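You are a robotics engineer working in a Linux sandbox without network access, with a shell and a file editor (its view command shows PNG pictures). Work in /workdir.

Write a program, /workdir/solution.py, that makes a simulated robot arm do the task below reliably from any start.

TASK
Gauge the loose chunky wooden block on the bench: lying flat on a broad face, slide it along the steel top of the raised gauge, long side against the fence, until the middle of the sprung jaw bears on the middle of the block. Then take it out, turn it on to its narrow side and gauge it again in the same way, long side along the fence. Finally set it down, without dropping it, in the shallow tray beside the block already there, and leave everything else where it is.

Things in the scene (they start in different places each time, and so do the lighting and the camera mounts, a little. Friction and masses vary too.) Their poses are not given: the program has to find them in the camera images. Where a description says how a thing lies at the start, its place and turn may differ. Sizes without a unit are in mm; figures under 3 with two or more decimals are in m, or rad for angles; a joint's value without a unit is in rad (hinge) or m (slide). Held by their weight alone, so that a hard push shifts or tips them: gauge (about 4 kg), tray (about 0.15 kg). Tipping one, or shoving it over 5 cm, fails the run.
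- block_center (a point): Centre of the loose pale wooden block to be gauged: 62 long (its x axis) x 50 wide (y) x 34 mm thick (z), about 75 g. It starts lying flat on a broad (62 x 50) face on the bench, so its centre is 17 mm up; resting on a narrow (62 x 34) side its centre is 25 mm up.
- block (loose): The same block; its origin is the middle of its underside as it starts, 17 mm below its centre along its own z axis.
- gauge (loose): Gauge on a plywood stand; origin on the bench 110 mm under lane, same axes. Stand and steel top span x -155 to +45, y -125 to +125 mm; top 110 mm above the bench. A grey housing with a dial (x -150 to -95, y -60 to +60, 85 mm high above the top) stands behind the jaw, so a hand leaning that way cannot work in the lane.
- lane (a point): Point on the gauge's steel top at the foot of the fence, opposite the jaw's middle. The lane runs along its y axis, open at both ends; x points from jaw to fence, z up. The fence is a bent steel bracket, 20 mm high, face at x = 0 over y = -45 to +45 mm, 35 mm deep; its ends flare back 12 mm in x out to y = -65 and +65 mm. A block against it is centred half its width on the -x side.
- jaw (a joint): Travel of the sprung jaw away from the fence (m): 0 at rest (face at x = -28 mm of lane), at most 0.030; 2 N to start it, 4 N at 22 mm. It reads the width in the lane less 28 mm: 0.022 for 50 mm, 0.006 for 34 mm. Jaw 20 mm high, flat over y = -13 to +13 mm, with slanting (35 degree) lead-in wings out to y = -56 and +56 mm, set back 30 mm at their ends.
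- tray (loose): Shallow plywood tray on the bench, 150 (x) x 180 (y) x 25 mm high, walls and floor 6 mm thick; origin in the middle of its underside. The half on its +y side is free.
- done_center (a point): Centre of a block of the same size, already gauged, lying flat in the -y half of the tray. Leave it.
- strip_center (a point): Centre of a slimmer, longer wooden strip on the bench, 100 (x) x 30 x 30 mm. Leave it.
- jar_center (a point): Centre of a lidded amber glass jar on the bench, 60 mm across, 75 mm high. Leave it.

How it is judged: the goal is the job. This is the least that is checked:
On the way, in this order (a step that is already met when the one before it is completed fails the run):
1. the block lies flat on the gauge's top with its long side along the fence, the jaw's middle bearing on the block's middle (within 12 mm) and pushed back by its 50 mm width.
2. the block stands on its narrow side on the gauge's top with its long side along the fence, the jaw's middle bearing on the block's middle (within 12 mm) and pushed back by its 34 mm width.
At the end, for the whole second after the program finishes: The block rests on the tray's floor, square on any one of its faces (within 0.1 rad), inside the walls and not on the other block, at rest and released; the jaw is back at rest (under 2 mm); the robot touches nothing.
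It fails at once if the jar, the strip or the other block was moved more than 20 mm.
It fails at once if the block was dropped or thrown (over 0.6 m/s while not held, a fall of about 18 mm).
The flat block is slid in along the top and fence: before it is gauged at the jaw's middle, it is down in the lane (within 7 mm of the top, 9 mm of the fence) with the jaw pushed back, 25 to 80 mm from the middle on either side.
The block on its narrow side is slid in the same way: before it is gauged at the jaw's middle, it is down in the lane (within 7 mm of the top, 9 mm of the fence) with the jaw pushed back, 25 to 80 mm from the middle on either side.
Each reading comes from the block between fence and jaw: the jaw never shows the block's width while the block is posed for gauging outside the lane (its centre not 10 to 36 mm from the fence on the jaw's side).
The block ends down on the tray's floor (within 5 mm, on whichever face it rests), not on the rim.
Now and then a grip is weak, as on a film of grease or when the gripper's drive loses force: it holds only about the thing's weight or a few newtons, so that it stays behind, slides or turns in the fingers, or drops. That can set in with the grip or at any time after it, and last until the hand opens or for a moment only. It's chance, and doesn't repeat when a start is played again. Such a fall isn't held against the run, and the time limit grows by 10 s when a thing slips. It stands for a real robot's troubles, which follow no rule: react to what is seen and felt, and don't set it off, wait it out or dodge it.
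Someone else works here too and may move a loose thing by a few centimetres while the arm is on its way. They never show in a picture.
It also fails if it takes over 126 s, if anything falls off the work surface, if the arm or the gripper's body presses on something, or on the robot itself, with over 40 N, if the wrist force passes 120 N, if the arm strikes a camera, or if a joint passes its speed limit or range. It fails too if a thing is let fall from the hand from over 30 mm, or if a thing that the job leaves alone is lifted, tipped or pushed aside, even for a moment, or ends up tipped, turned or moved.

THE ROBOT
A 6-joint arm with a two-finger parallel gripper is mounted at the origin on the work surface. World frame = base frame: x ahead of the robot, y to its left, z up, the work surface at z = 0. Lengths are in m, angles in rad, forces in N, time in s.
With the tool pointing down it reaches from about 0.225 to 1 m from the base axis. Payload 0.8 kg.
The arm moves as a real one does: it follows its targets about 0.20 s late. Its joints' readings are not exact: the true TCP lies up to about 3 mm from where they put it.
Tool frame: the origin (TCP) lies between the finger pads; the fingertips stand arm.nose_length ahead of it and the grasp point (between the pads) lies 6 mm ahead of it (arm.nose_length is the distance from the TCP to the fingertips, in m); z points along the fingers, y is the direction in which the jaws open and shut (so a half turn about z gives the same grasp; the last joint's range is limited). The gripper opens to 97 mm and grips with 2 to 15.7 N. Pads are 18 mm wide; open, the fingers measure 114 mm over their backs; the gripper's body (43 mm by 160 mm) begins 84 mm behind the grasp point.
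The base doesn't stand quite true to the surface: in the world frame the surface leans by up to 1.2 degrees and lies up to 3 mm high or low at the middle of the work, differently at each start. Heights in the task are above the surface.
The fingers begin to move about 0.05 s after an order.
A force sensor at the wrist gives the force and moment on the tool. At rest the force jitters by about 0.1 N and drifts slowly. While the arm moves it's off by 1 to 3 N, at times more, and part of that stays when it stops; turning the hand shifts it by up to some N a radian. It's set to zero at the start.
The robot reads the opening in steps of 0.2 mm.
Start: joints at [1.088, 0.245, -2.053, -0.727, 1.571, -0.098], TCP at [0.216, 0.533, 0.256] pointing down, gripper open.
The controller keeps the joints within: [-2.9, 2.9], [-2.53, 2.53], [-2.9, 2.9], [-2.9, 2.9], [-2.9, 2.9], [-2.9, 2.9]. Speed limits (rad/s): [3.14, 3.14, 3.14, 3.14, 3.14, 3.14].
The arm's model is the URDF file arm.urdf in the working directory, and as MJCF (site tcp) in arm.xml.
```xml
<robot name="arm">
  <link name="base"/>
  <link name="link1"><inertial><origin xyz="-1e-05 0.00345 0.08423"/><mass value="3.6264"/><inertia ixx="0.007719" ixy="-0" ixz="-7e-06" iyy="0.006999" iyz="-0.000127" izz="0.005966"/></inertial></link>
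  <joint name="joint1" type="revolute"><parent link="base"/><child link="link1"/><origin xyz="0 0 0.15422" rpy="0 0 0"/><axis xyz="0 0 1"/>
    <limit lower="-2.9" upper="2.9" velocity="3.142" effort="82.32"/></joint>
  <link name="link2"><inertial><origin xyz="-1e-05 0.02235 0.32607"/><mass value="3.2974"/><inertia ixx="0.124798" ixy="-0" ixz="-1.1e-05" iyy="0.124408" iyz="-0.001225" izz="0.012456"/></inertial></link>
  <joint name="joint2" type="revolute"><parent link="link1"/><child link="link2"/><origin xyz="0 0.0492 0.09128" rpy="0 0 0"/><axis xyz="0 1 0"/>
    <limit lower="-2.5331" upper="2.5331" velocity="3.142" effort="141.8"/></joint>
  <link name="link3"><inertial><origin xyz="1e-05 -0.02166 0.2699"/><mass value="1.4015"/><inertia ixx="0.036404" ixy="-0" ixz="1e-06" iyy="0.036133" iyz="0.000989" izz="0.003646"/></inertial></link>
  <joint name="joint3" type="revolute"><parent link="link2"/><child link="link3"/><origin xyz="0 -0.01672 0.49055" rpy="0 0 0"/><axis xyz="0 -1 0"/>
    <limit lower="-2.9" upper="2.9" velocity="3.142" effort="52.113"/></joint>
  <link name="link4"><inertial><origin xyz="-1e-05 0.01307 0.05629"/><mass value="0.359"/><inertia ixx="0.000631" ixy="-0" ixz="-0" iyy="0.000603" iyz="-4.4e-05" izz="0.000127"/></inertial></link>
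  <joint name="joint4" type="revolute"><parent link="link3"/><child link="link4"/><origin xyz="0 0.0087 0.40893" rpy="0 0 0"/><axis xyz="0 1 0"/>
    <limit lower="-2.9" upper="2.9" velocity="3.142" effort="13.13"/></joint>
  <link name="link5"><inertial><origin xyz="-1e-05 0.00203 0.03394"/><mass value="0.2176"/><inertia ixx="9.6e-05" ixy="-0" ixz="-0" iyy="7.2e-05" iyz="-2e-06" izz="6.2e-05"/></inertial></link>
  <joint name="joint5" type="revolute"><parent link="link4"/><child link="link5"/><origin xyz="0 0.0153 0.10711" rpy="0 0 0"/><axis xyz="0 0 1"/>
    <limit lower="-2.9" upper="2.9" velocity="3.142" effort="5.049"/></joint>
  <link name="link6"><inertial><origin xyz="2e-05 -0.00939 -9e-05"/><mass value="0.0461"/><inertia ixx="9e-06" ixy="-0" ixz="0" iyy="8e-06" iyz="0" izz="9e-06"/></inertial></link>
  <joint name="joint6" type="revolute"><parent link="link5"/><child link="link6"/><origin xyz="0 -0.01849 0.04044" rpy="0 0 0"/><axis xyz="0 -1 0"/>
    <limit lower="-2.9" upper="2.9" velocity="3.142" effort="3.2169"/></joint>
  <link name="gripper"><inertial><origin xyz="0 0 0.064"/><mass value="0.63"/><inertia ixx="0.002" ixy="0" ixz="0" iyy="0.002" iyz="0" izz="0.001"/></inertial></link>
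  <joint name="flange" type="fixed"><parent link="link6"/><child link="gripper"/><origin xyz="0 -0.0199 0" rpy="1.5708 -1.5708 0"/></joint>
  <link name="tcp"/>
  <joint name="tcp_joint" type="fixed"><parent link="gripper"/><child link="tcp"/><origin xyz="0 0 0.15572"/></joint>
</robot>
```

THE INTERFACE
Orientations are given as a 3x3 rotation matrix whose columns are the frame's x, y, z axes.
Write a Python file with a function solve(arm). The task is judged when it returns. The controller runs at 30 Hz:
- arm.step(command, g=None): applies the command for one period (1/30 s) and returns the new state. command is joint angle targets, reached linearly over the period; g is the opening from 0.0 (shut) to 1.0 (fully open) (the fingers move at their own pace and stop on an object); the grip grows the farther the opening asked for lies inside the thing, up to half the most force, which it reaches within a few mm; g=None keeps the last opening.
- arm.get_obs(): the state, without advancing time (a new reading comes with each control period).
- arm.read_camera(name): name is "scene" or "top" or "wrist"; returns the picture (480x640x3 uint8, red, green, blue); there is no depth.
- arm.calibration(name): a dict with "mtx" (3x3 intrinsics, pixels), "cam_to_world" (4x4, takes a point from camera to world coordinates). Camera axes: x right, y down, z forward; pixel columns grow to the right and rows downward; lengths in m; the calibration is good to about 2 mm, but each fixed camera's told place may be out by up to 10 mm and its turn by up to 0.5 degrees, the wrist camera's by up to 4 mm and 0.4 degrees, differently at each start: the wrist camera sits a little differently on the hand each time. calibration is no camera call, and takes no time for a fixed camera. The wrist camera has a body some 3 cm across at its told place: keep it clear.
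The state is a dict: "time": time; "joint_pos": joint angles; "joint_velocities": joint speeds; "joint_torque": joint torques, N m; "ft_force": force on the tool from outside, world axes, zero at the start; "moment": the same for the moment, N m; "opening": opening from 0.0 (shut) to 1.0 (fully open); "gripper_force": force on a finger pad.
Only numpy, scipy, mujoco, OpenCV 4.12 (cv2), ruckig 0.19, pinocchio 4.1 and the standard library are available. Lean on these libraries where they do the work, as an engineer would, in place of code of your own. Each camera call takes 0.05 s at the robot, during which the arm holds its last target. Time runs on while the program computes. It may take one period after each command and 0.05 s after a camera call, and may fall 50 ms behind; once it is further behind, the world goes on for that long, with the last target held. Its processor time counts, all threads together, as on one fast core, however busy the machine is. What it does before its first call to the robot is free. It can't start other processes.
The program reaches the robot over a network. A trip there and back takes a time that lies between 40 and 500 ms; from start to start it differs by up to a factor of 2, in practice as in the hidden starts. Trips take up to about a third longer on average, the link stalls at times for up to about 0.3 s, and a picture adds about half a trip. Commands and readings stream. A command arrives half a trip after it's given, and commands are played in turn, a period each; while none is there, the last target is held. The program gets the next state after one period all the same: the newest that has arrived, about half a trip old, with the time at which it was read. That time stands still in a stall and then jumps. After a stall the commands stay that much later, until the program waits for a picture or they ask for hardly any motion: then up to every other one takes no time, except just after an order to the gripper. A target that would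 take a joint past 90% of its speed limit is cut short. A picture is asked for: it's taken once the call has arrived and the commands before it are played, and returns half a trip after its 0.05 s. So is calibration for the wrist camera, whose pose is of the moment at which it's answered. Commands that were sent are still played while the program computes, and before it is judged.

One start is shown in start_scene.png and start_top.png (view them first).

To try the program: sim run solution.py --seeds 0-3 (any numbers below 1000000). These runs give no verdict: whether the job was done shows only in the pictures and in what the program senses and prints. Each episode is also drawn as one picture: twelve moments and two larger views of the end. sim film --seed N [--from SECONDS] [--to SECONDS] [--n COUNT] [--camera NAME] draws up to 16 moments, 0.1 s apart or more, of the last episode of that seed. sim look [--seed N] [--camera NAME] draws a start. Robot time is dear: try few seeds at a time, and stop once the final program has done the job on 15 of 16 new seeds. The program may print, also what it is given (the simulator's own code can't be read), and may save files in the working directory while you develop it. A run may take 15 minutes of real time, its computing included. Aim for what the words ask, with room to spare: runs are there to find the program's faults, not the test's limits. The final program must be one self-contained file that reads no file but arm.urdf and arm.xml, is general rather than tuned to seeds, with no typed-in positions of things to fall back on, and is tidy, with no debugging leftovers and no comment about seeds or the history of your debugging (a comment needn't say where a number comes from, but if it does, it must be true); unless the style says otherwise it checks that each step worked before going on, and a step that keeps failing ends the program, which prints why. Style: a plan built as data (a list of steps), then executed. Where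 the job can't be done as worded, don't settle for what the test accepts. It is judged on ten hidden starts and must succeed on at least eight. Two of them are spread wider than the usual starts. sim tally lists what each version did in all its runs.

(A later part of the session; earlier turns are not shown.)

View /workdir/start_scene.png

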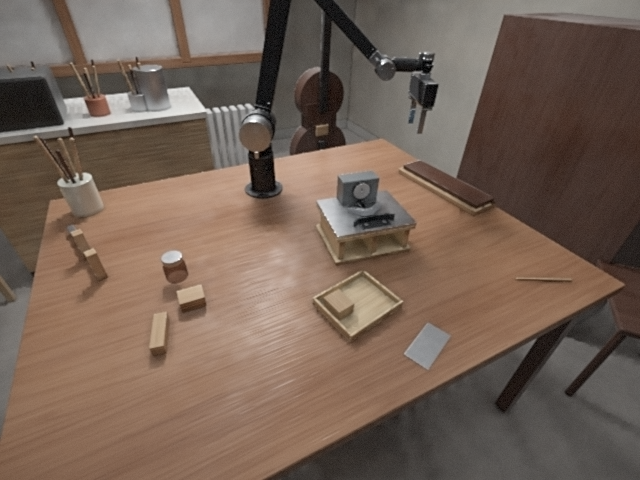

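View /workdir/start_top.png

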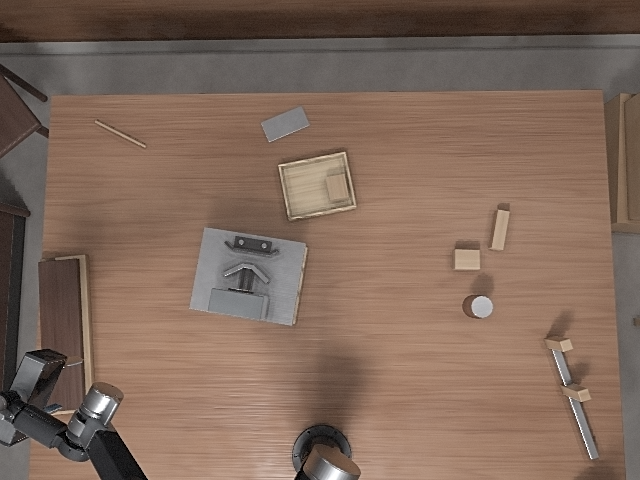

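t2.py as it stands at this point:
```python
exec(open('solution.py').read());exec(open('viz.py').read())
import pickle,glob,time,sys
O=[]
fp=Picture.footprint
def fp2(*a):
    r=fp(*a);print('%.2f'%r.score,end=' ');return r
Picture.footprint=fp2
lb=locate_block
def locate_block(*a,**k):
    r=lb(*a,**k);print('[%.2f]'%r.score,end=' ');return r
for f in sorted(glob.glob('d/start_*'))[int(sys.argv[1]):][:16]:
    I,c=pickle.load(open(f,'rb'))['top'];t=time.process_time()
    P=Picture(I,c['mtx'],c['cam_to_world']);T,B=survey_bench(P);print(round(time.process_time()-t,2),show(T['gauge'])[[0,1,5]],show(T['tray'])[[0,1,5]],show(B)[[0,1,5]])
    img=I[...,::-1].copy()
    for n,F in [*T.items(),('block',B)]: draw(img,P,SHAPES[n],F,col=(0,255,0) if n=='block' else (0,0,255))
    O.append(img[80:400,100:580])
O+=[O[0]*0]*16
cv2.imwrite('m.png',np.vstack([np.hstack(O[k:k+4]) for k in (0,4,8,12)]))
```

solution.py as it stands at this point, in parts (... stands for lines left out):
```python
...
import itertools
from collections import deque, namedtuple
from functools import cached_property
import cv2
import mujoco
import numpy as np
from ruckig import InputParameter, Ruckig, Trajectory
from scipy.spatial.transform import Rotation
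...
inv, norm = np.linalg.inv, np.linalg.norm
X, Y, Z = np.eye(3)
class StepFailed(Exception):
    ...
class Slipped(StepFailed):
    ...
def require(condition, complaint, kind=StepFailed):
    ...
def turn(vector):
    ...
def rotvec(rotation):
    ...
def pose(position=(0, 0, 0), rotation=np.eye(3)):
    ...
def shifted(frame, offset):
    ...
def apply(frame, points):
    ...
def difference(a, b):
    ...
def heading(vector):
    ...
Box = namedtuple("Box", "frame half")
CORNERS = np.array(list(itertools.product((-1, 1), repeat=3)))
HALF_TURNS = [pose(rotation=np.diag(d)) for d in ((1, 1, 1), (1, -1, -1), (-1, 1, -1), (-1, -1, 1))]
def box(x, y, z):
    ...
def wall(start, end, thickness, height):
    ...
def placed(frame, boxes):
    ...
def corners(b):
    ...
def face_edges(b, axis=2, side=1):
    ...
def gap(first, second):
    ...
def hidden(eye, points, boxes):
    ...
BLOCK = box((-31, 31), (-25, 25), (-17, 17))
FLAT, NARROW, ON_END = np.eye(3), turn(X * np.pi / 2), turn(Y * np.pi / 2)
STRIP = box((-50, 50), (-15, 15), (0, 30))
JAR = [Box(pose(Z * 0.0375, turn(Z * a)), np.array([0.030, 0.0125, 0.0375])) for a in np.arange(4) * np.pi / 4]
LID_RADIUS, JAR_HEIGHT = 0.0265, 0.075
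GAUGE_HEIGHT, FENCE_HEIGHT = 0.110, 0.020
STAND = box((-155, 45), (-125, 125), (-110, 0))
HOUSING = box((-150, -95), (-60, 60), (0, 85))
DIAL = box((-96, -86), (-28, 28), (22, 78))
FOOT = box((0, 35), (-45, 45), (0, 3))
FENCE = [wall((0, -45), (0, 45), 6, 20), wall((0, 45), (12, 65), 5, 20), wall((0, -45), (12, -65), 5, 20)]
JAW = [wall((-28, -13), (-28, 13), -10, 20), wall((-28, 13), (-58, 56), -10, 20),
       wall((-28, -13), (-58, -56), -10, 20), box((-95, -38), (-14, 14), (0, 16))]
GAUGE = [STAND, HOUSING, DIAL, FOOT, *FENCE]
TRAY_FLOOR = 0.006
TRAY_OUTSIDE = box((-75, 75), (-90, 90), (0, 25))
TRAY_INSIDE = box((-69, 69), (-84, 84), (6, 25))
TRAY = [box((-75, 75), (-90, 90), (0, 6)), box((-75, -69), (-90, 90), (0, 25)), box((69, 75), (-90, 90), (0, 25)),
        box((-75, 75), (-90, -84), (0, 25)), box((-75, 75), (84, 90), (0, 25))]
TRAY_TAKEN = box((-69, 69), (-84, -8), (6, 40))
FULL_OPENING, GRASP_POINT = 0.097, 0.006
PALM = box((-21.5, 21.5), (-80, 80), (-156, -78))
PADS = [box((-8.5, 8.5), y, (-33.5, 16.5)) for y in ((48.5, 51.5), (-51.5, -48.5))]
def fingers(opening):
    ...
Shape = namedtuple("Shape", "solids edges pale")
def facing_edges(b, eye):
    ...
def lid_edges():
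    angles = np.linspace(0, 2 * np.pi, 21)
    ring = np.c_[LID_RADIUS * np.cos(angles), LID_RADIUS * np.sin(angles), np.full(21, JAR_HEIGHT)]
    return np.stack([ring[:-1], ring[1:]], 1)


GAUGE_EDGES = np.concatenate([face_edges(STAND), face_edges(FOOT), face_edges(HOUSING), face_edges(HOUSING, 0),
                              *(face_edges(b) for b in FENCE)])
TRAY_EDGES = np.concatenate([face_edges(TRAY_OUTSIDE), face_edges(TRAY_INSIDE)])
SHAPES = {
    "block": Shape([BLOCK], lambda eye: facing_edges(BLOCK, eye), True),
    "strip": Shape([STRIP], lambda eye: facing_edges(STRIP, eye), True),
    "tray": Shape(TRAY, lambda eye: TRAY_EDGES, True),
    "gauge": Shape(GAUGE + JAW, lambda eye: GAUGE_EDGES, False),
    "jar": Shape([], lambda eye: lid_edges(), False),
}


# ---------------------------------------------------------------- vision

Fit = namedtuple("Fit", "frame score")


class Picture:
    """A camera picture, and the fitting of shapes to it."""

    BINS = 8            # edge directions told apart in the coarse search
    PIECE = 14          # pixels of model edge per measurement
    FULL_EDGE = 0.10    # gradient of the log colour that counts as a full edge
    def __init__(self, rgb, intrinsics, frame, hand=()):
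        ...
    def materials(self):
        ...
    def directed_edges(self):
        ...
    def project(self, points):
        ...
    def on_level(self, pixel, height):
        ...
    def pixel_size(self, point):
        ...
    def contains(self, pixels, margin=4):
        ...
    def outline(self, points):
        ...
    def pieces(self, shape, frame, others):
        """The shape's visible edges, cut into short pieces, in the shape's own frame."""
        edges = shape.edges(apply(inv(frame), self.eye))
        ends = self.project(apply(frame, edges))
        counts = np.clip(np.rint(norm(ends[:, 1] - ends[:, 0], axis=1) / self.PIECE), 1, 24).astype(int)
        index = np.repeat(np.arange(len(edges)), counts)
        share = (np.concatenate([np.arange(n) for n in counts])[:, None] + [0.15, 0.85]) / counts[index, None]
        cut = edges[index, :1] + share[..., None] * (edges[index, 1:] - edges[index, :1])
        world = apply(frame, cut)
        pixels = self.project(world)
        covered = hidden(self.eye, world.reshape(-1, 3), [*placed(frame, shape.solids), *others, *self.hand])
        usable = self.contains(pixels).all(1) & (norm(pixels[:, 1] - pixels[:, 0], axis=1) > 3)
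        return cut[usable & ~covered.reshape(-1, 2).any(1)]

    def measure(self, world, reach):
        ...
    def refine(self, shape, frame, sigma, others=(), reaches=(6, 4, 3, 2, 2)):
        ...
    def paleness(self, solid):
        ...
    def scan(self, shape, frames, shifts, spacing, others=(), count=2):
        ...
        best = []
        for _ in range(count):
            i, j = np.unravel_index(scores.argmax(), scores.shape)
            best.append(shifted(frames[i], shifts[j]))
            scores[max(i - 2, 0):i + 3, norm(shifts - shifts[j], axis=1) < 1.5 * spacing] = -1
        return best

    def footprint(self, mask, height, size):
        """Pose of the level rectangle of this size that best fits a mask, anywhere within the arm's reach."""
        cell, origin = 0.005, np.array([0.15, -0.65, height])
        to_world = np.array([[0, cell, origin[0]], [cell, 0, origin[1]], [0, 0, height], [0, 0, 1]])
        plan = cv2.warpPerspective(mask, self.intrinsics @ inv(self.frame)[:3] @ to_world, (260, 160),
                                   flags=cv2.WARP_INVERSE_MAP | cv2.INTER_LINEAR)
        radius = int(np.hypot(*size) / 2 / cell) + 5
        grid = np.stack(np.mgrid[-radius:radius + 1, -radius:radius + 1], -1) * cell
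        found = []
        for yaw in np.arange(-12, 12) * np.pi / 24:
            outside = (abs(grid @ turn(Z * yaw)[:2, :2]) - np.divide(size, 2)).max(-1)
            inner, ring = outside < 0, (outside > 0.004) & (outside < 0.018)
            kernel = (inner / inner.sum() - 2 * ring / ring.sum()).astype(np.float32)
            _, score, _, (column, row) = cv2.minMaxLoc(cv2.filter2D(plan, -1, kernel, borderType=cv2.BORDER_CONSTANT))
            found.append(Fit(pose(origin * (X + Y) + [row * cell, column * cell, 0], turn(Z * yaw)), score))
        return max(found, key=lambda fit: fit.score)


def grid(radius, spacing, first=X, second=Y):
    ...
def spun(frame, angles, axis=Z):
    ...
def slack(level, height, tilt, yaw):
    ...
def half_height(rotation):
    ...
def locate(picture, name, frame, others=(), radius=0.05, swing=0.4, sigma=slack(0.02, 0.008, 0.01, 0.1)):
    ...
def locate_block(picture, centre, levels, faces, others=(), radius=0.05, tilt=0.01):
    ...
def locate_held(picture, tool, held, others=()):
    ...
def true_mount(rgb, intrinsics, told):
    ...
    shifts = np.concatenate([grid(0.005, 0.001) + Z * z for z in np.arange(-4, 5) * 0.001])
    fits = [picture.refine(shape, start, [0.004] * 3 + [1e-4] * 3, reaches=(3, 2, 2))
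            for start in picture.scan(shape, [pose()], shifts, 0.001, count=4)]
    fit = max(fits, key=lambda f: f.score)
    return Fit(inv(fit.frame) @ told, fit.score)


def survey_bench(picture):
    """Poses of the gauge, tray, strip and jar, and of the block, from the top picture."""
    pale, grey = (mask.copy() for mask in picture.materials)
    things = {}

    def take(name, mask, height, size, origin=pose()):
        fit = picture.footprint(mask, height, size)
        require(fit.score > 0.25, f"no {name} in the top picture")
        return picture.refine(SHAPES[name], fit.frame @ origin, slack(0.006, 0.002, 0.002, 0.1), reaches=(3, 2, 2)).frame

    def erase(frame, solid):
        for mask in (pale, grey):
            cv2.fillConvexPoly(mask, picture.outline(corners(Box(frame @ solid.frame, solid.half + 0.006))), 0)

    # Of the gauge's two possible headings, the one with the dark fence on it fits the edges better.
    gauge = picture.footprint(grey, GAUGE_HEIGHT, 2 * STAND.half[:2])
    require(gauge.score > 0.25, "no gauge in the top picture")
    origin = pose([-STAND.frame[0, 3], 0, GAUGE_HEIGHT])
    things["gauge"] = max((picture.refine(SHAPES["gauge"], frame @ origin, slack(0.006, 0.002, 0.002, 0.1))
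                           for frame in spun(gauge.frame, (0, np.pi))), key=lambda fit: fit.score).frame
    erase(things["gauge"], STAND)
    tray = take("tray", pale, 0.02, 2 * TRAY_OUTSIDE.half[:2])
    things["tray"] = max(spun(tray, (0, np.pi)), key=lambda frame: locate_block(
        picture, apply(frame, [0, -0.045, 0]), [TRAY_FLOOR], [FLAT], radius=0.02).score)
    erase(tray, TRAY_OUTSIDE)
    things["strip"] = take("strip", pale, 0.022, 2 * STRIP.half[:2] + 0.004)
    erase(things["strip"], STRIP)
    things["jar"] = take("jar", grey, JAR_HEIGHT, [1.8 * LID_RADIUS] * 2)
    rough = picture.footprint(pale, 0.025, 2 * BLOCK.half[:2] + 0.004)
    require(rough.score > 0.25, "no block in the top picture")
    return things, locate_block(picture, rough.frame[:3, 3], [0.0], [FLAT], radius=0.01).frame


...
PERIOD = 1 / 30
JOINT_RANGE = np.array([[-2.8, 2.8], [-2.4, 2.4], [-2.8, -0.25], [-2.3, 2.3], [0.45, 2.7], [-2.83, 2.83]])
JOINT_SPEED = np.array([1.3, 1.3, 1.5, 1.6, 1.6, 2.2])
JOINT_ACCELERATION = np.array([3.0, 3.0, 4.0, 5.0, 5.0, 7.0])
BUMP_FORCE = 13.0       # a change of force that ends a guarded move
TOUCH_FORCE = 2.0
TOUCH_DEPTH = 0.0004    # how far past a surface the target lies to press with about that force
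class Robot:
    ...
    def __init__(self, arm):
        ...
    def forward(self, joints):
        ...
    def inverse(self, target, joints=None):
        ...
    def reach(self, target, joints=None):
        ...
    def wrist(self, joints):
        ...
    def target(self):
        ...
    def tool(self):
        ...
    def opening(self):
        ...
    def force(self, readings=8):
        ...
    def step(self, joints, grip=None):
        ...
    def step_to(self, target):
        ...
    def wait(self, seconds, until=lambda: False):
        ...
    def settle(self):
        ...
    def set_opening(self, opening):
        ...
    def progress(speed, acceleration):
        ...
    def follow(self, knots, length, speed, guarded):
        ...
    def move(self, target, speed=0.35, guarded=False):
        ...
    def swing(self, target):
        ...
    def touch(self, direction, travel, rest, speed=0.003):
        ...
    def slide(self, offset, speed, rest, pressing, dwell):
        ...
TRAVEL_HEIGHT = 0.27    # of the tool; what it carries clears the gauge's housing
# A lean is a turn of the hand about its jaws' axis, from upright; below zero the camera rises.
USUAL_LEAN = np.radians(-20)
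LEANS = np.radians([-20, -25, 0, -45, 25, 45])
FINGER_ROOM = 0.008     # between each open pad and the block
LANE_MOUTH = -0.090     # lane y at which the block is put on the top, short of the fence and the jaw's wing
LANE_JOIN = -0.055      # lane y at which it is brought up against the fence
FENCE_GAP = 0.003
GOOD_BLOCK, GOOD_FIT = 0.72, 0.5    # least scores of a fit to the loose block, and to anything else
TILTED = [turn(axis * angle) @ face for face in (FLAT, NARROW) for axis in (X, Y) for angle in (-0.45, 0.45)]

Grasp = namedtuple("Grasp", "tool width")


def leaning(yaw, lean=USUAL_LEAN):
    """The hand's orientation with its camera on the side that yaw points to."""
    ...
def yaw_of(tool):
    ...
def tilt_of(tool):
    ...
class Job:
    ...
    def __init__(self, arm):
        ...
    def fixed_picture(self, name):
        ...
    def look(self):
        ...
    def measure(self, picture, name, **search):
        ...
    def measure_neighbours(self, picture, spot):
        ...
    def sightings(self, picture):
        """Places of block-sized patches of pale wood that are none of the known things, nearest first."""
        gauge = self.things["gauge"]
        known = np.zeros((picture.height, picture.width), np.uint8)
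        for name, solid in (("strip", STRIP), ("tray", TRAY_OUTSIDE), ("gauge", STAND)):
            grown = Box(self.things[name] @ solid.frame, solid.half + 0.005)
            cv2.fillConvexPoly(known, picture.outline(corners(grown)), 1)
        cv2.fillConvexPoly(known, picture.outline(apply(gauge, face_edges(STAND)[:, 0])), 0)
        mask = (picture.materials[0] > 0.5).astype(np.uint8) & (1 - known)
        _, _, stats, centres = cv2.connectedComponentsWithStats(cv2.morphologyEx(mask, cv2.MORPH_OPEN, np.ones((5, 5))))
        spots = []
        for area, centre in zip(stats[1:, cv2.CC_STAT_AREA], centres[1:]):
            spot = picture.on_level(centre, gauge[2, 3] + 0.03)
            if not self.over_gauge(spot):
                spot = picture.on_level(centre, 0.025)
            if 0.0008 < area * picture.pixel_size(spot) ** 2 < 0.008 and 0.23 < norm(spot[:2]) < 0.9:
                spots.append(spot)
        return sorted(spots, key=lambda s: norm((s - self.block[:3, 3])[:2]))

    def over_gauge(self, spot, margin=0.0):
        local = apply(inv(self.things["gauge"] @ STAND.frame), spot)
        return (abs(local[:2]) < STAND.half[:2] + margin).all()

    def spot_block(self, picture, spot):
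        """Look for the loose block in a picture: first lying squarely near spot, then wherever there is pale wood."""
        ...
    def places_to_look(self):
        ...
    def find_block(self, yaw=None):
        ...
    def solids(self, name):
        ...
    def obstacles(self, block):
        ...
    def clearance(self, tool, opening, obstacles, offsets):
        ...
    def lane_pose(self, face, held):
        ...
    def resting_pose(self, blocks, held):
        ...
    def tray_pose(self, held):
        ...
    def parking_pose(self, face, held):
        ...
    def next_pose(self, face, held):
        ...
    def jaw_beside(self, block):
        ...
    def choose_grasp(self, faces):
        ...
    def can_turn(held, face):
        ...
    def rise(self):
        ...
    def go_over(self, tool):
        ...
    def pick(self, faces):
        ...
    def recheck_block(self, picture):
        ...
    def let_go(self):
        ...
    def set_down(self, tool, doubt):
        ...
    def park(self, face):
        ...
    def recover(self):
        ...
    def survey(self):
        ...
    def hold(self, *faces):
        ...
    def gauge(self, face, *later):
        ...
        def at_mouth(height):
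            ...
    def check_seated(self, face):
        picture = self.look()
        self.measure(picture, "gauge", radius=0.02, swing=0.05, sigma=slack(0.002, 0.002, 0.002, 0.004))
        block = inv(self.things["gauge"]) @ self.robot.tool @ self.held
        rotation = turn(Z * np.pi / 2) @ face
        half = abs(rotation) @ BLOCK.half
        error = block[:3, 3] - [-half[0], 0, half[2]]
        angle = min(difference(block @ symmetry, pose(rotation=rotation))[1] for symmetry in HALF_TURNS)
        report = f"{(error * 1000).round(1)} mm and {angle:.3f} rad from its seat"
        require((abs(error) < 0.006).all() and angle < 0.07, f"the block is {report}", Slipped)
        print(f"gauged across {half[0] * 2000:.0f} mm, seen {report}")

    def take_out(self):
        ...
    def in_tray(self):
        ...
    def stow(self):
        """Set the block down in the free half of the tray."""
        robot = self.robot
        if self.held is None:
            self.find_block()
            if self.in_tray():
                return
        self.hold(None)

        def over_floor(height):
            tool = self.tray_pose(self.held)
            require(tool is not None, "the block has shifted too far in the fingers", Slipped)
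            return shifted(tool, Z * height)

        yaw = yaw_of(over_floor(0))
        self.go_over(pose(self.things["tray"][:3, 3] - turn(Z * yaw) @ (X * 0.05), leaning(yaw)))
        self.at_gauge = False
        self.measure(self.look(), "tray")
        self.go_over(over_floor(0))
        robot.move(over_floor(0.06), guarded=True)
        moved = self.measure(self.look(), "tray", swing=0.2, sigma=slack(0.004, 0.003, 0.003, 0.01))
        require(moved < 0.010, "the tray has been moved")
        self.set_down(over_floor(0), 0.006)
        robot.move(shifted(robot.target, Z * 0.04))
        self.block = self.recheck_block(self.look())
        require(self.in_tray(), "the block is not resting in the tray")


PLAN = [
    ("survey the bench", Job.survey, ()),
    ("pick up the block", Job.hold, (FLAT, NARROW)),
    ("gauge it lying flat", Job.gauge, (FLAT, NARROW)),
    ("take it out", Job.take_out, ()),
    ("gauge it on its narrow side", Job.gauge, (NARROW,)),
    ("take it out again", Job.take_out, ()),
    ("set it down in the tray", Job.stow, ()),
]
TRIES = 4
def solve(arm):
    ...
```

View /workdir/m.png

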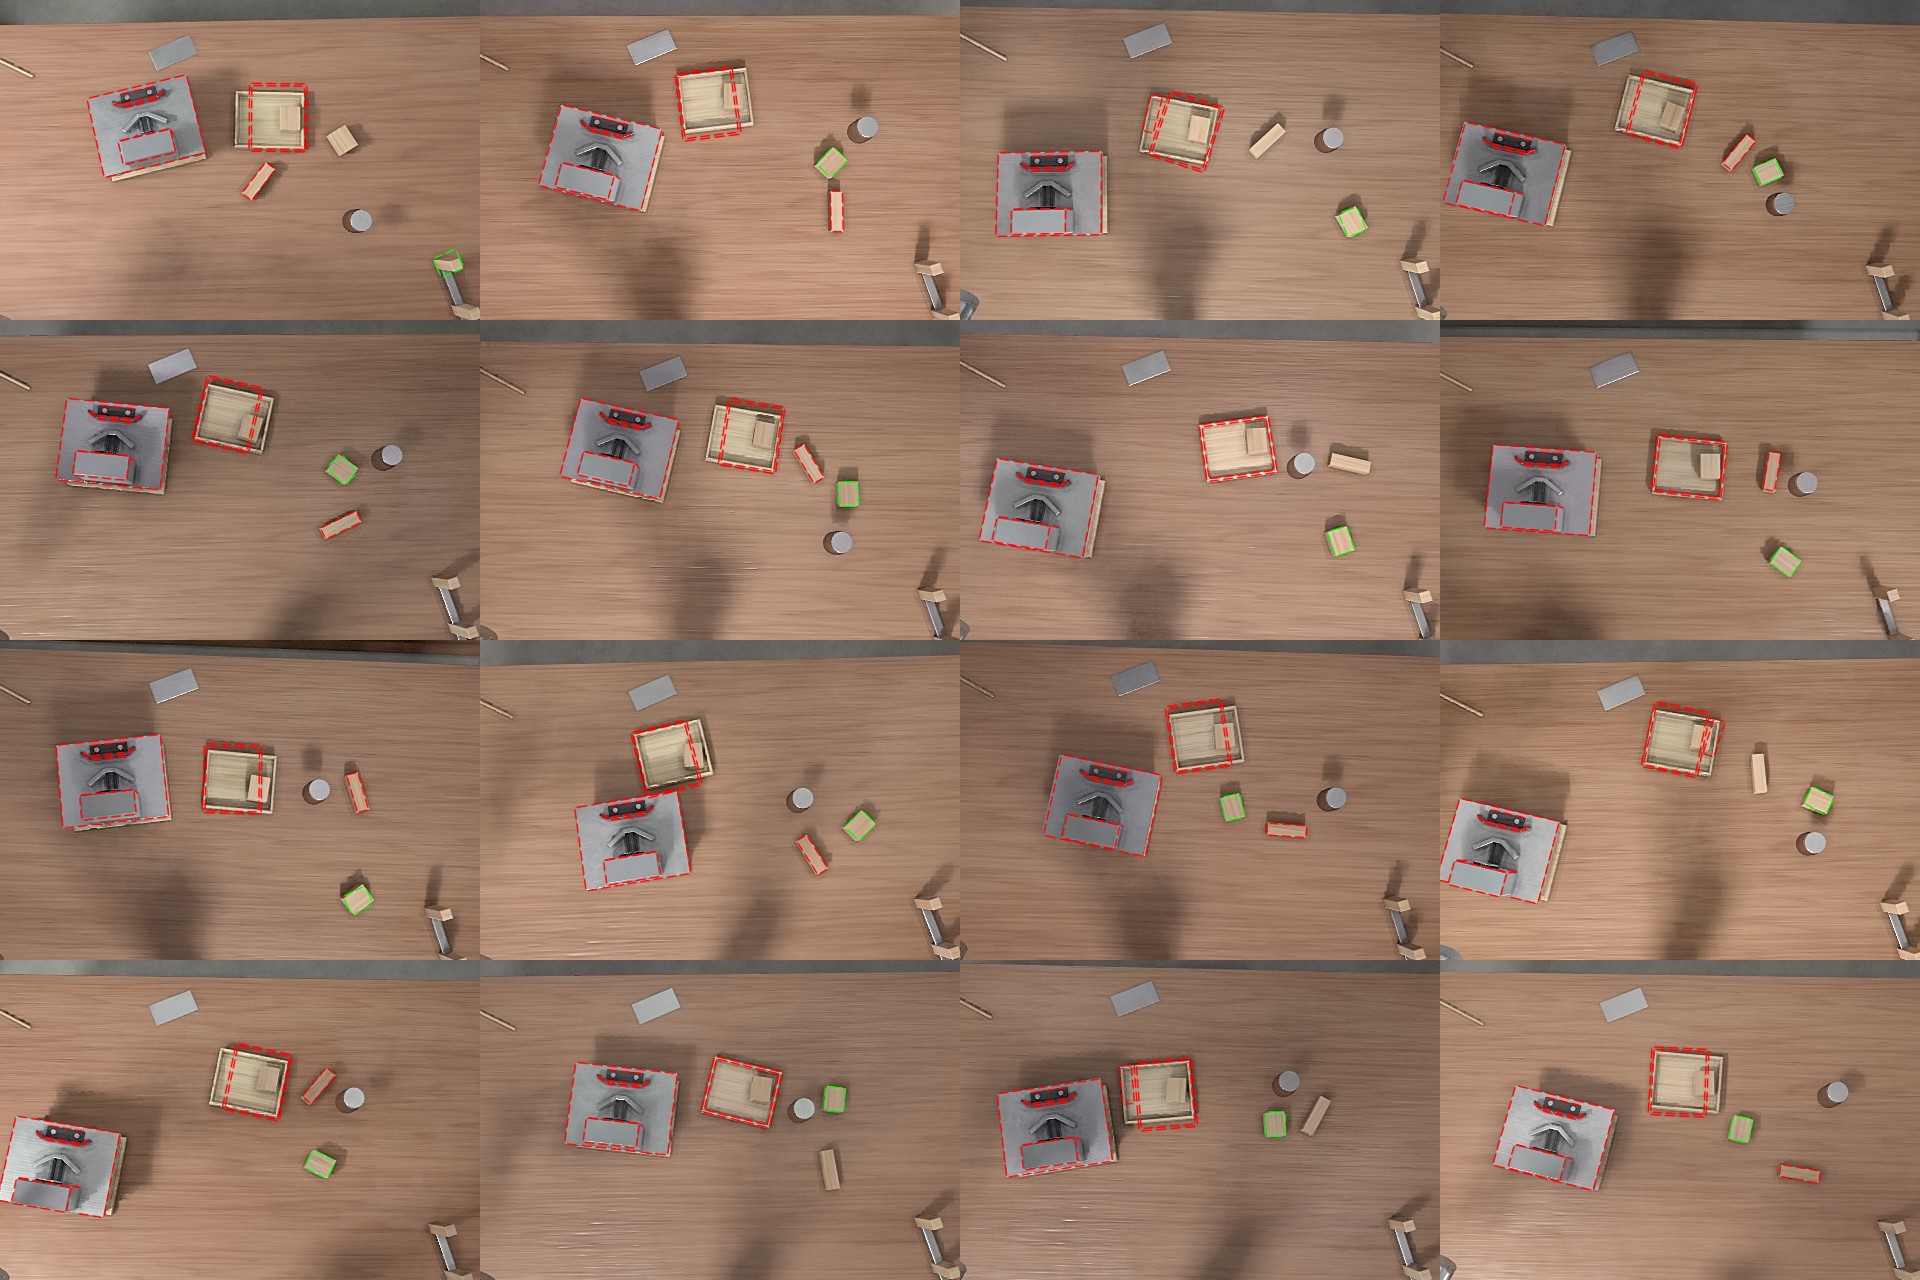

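```bash
cd /workdir; python - <<'E'
s=open('solution.py').read()
def cut(a,b,new):
    global s
    i=s.index(a);j=s.index(b,i);s=s[:i]+new+s[j:]
def rep(a,b):
    global s
    assert s.count(a)==1,(a,s.count(a));s=s.replace(a,b)
cut('    def footprint(','\n\ndef grid(','''    def patches(self, mask, width, areas):
        """Pixel centres of the patches of a mask that are at least this wide and have an area in this range."""
        scale = self.pixel_size(self.on_level(self.intrinsics[:2, 2], 0.04))
        size = 2 * round(width / scale / 2) + 1
        mask = cv2.morphologyEx((mask > 0.5).astype(np.uint8), cv2.MORPH_OPEN,
                                cv2.getStructuringElement(cv2.MORPH_ELLIPSE, (size, size)))
        _, _, stats, centres = cv2.connectedComponentsWithStats(mask)
        spots = [self.on_level(centre, 0.04) for centre in centres[1:]]
        return [centre for centre, spot, area in zip(centres[1:], spots, stats[1:, cv2.CC_STAT_AREA])
                if areas[0] < area * self.pixel_size(spot) ** 2 < areas[1] and 0.2 < norm(spot[:2]) < 0.95]

    def erase(self, mask, frame, solid):
        cv2.fillConvexPoly(mask, self.outline(corners(Box(frame @ solid.frame, solid.half + 0.005))), 0)
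''')
cut('def survey_bench(','\n\n# ------','''def facing_free_half(picture, tray):
    """The tray's pose, or its half turn, whichever has the finished block in its -y half."""
    return max(spun(tray, (0, np.pi)), key=lambda frame: locate_block(
        picture, apply(frame, [0, -0.045, 0]), [frame[2, 3] + TRAY_FLOOR], [FLAT], radius=0.02).score)


def survey_bench(picture):
    """Poses of the gauge, tray, jar and strip, and of the block, from the top picture."""
    pale, grey = (mask.copy() for mask in picture.materials)
    things = {}
    # name, its mask, a box that stands for it, height of its origin, least width, range of areas, range of headings
    for name, mask, solid, level, width, areas, headings in (
            ("gauge", grey, STAND, GAUGE_HEIGHT, 0.08, (0.03, 0.08), 2 * np.pi),
            ("tray", pale, TRAY_OUTSIDE, 0.0, 0.08, (0.018, 0.045), np.pi),
            ("jar", grey, JAR[0], 0.0, 0.025, (0.001, 0.004), 0.1),
            ("strip", pale, STRIP, 0.0, 0.012, (0.001, 0.009), np.pi),
            ("block", pale, BLOCK, BLOCK.half[2], 0.02, (0.001, 0.009), np.pi)):
        shape, fits = SHAPES[name], [Fit(None, 0.0)]
        top = level + solid.frame[2, 3] + solid.half[2]
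        for pixel in picture.patches(mask, width, areas):
            centre = pose([*picture.on_level(pixel, top)[:2], level])
            frames = [f @ pose(-solid.frame[:3, 3] * (X + Y)) for f in spun(centre, np.arange(0, headings, 0.1))]
            for start in picture.scan(shape, frames, grid(0.02, 0.005), 0.005, count=4):
                frame, score = picture.refine(shape, start, slack(0.006, 0.002, 0.002, 0.1), reaches=(3, 2, 2))
                inside, around = picture.paleness(Box(frame @ solid.frame, solid.half))
                fits.append(Fit(frame, score + 0.4 * shape.pale * (inside - around)))
        things[name], score = max(fits, key=lambda fit: fit.score)
        require(score > GOOD_FIT, f"no {name} in the top picture")
        picture.erase(pale, things[name], solid)
    things["tray"] = facing_free_half(picture, things["tray"])
    block = things.pop("block")
    return things, block
''')
cut('        known = np.zeros((picture','    def over_gauge','''        pale = picture.materials[0].copy()
        for name, solid in (("strip", STRIP), ("tray", TRAY_OUTSIDE), ("gauge", STAND)):
            picture.erase(pale, self.things[name], solid)
        top = cv2.fillConvexPoly(np.zeros_like(pale), picture.outline(apply(gauge, face_edges(STAND)[:, 0])), 1)
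        spots = []
        for pixel in picture.patches(np.maximum(pale, top * picture.materials[0]), 0.015, (0.0008, 0.012)):
            spot = picture.on_level(pixel, gauge[2, 3] + 0.03)
            spots.append(spot if self.over_gauge(spot) else picture.on_level(pixel, 0.025))
        return sorted(spots, key=lambda s: norm((s - self.block[:3, 3])[:2]))

''')
rep('GOOD_BLOCK, GOOD_FIT = 0.72, 0.5    # least scores of a fit to the loose block, and to anything else\n','')
rep('Fit = namedtuple("Fit", "frame score")\n','Fit = namedtuple("Fit", "frame score")\nGOOD_BLOCK, GOOD_FIT = 0.72, 0.5    # least scores of a fit to the loose block, and to anything else\n')
rep('np.linspace(0, 2 * np.pi, 21)','np.linspace(0, 2 * np.pi, 17)');rep('np.full(21, JAR','np.full(17, JAR')
rep('pixels[:, 0], axis=1) > 3)','pixels[:, 0], axis=1) > 2)')
rep('turn(Z * yaw) @ (X * 0.05), leaning(yaw)))','turn(Z * yaw) @ (X * 0.10), leaning(yaw)))')
rep('''        self.measure(self.look(), "tray")
''','''        picture = self.look()
        self.measure(picture, "tray")
        self.things["tray"] = facing_free_half(picture, self.things["tray"])
''')
open('solution.py','w').write(s)
t=open('t2.py').read()
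i=t.index('fp=Pic');j=t.index('lb=')
t=t[:i]+'''def require(c,m):
    fr=sys._getframe(1).f_locals;fs=fr['fits'];b=fr['things'][fr['name']]
    print(fr['name'][0],'%.2f/%.2f'%(fr['score'],max([0]+[f.score for f in fs[1:] if norm(f.frame[:3,3]-b[:3,3])>.02])),end=' ')
'''+t[j:]
open('t2.py','w').write(t)
E
python t2.py 0
```

View /workdir/m.png

```text
g 0.76/0.00 t 0.78/0.00 j 0.99/0.00 s 1.14/0.77 b 0.87/0.85 [0.61] [0.60] 0.56 [681.3 184.4  12.6] [ 653.  -137.7  176.9] [ 162.8 -604.5   30.1]
g 0.71/0.38 t 0.85/0.00 j 0.99/0.00 s 1.28/0.67 b 1.05/0.75 [0.66] [0.65] 0.66 [610.2 197.1 -14.2] [715.  -67.7   5.6] [ 543.  -352.4  134. ]
g 0.75/0.48 t 0.93/0.00 j 0.98/0.00 s 1.09/0.71 b 0.89/0.86 [0.69] [0.87] 0.88 [490.9 311.    2.2] [615.2   2.5 -10.2] [ 387.9 -440.6   24.1]
g 0.71/0.36 t 0.88/0.00 j 0.97/0.00 s 1.07/0.83 b 0.95/0.91 [0.72] [0.85] 0.82 [567.  341.7 -11.5] [697.7  -9.6 -12.8] [ 534.8 -301.3  107.3]
g 0.78/0.43 t 0.92/0.00 j 0.98/0.00 s 1.15/0.80 b 0.88/0.72 [0.62] [0.61] 0.8 [680.9 226.6  -6.4] [706.1 -63.6 166. ] [ 563.9 -335.5   39.3]
g 0.79/0.63 t 0.91/0.00 j 0.99/0.00 s 1.09/0.76 b 1.17/0.77 [0.62] [0.59] 0.65 [675.7 180.7 -12.3] [ 668.9 -118.3  170. ] [ 522.  -383.5    3.8]
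g 0.79/0.72 t 0.95/0.72 j 0.99/0.00 s 0.90/0.76 b 1.21/0.79 [0.82] [0.66] 0.68 [517.6 323.3  -7.2] [ 639.2 -147.     9. ] [ 410.6 -402.5   18.5]
g 0.84/0.00 t 0.96/0.00 j 0.98/0.00 s 1.14/0.82 b 1.23/0.68 [0.65] [0.96] 0.51 [576.5 252.   -3.5] [591.6 -99.1  -4.9] [ 355.4 -345.7   56.5]
g 0.72/0.37 t 0.98/0.00 j 0.98/0.00 s 1.08/0.72 b 1.04/0.81 [0.93] [0.65] 0.63 [638.1 234.1   8.3] [604.3 -79.6  -3.5] [ 306.6 -386.4  123.2]
g 0.74/0.46 t 0.87/0.00 j 0.99/0.00 s 1.01/0.77 b 1.10/0.80 [0.96] [0.66] 0.83 [518.6 156.3   7.8] [692.9  49.   11.7] [ 490.8 -426.9  135.1]
g 0.76/0.30 t 0.96/0.00 j 0.99/0.00 s 1.15/0.78 b 1.24/0.79 [0.85] [0.63] 0.56 [562.1 153.2 -10.4] [695.4 -92.7   9. ] [ 515.1 -163.2   16.7]
g 0.81/0.60 t 0.92/0.00 j 0.97/0.00 s 1.05/0.78 b 1.07/0.84 [0.65] [0.91] 0.49 [468.9 372.3 -13.4] [700.3 -61.4 -10.2] [ 543.2 -411.6   63.4]
g 0.75/0.44 t 0.96/0.00 j 0.96/0.00 s 1.11/0.84 b 1.00/0.86 [0.68] [0.67] 0.56 [484.1 350.7  -9.2] [653.3 -94.2 168.7] [ 440.8 -273.6   57.9]
g 0.66/0.38 t 1.03/0.00 j 0.99/0.42 s 0.92/0.76 b 1.14/0.87 [0.65] [0.69] 0.63 [631.8 174.5  -7.5] [ 628.9 -118.9  -14.3] [ 606.4 -357.    -3. ]
g 0.70/0.42 t 0.85/0.00 j 0.98/0.44 s 1.14/0.77 b 0.93/0.85 [0.59] [0.66] 0.57 [549.9 291.6  10.1] [ 602.5   43.8 -173.6] [ 525.6 -260.6   -1.4]
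g 0.82/0.48 t 0.98/0.00 j 0.99/0.00 s 1.23/0.71 b 1.00/0.87 [0.76] [0.62] 0.61 [538.4 244.1 -12.9] [650.1 -65.7  -4.2] [ 520.  -204.6   -4. ]
```

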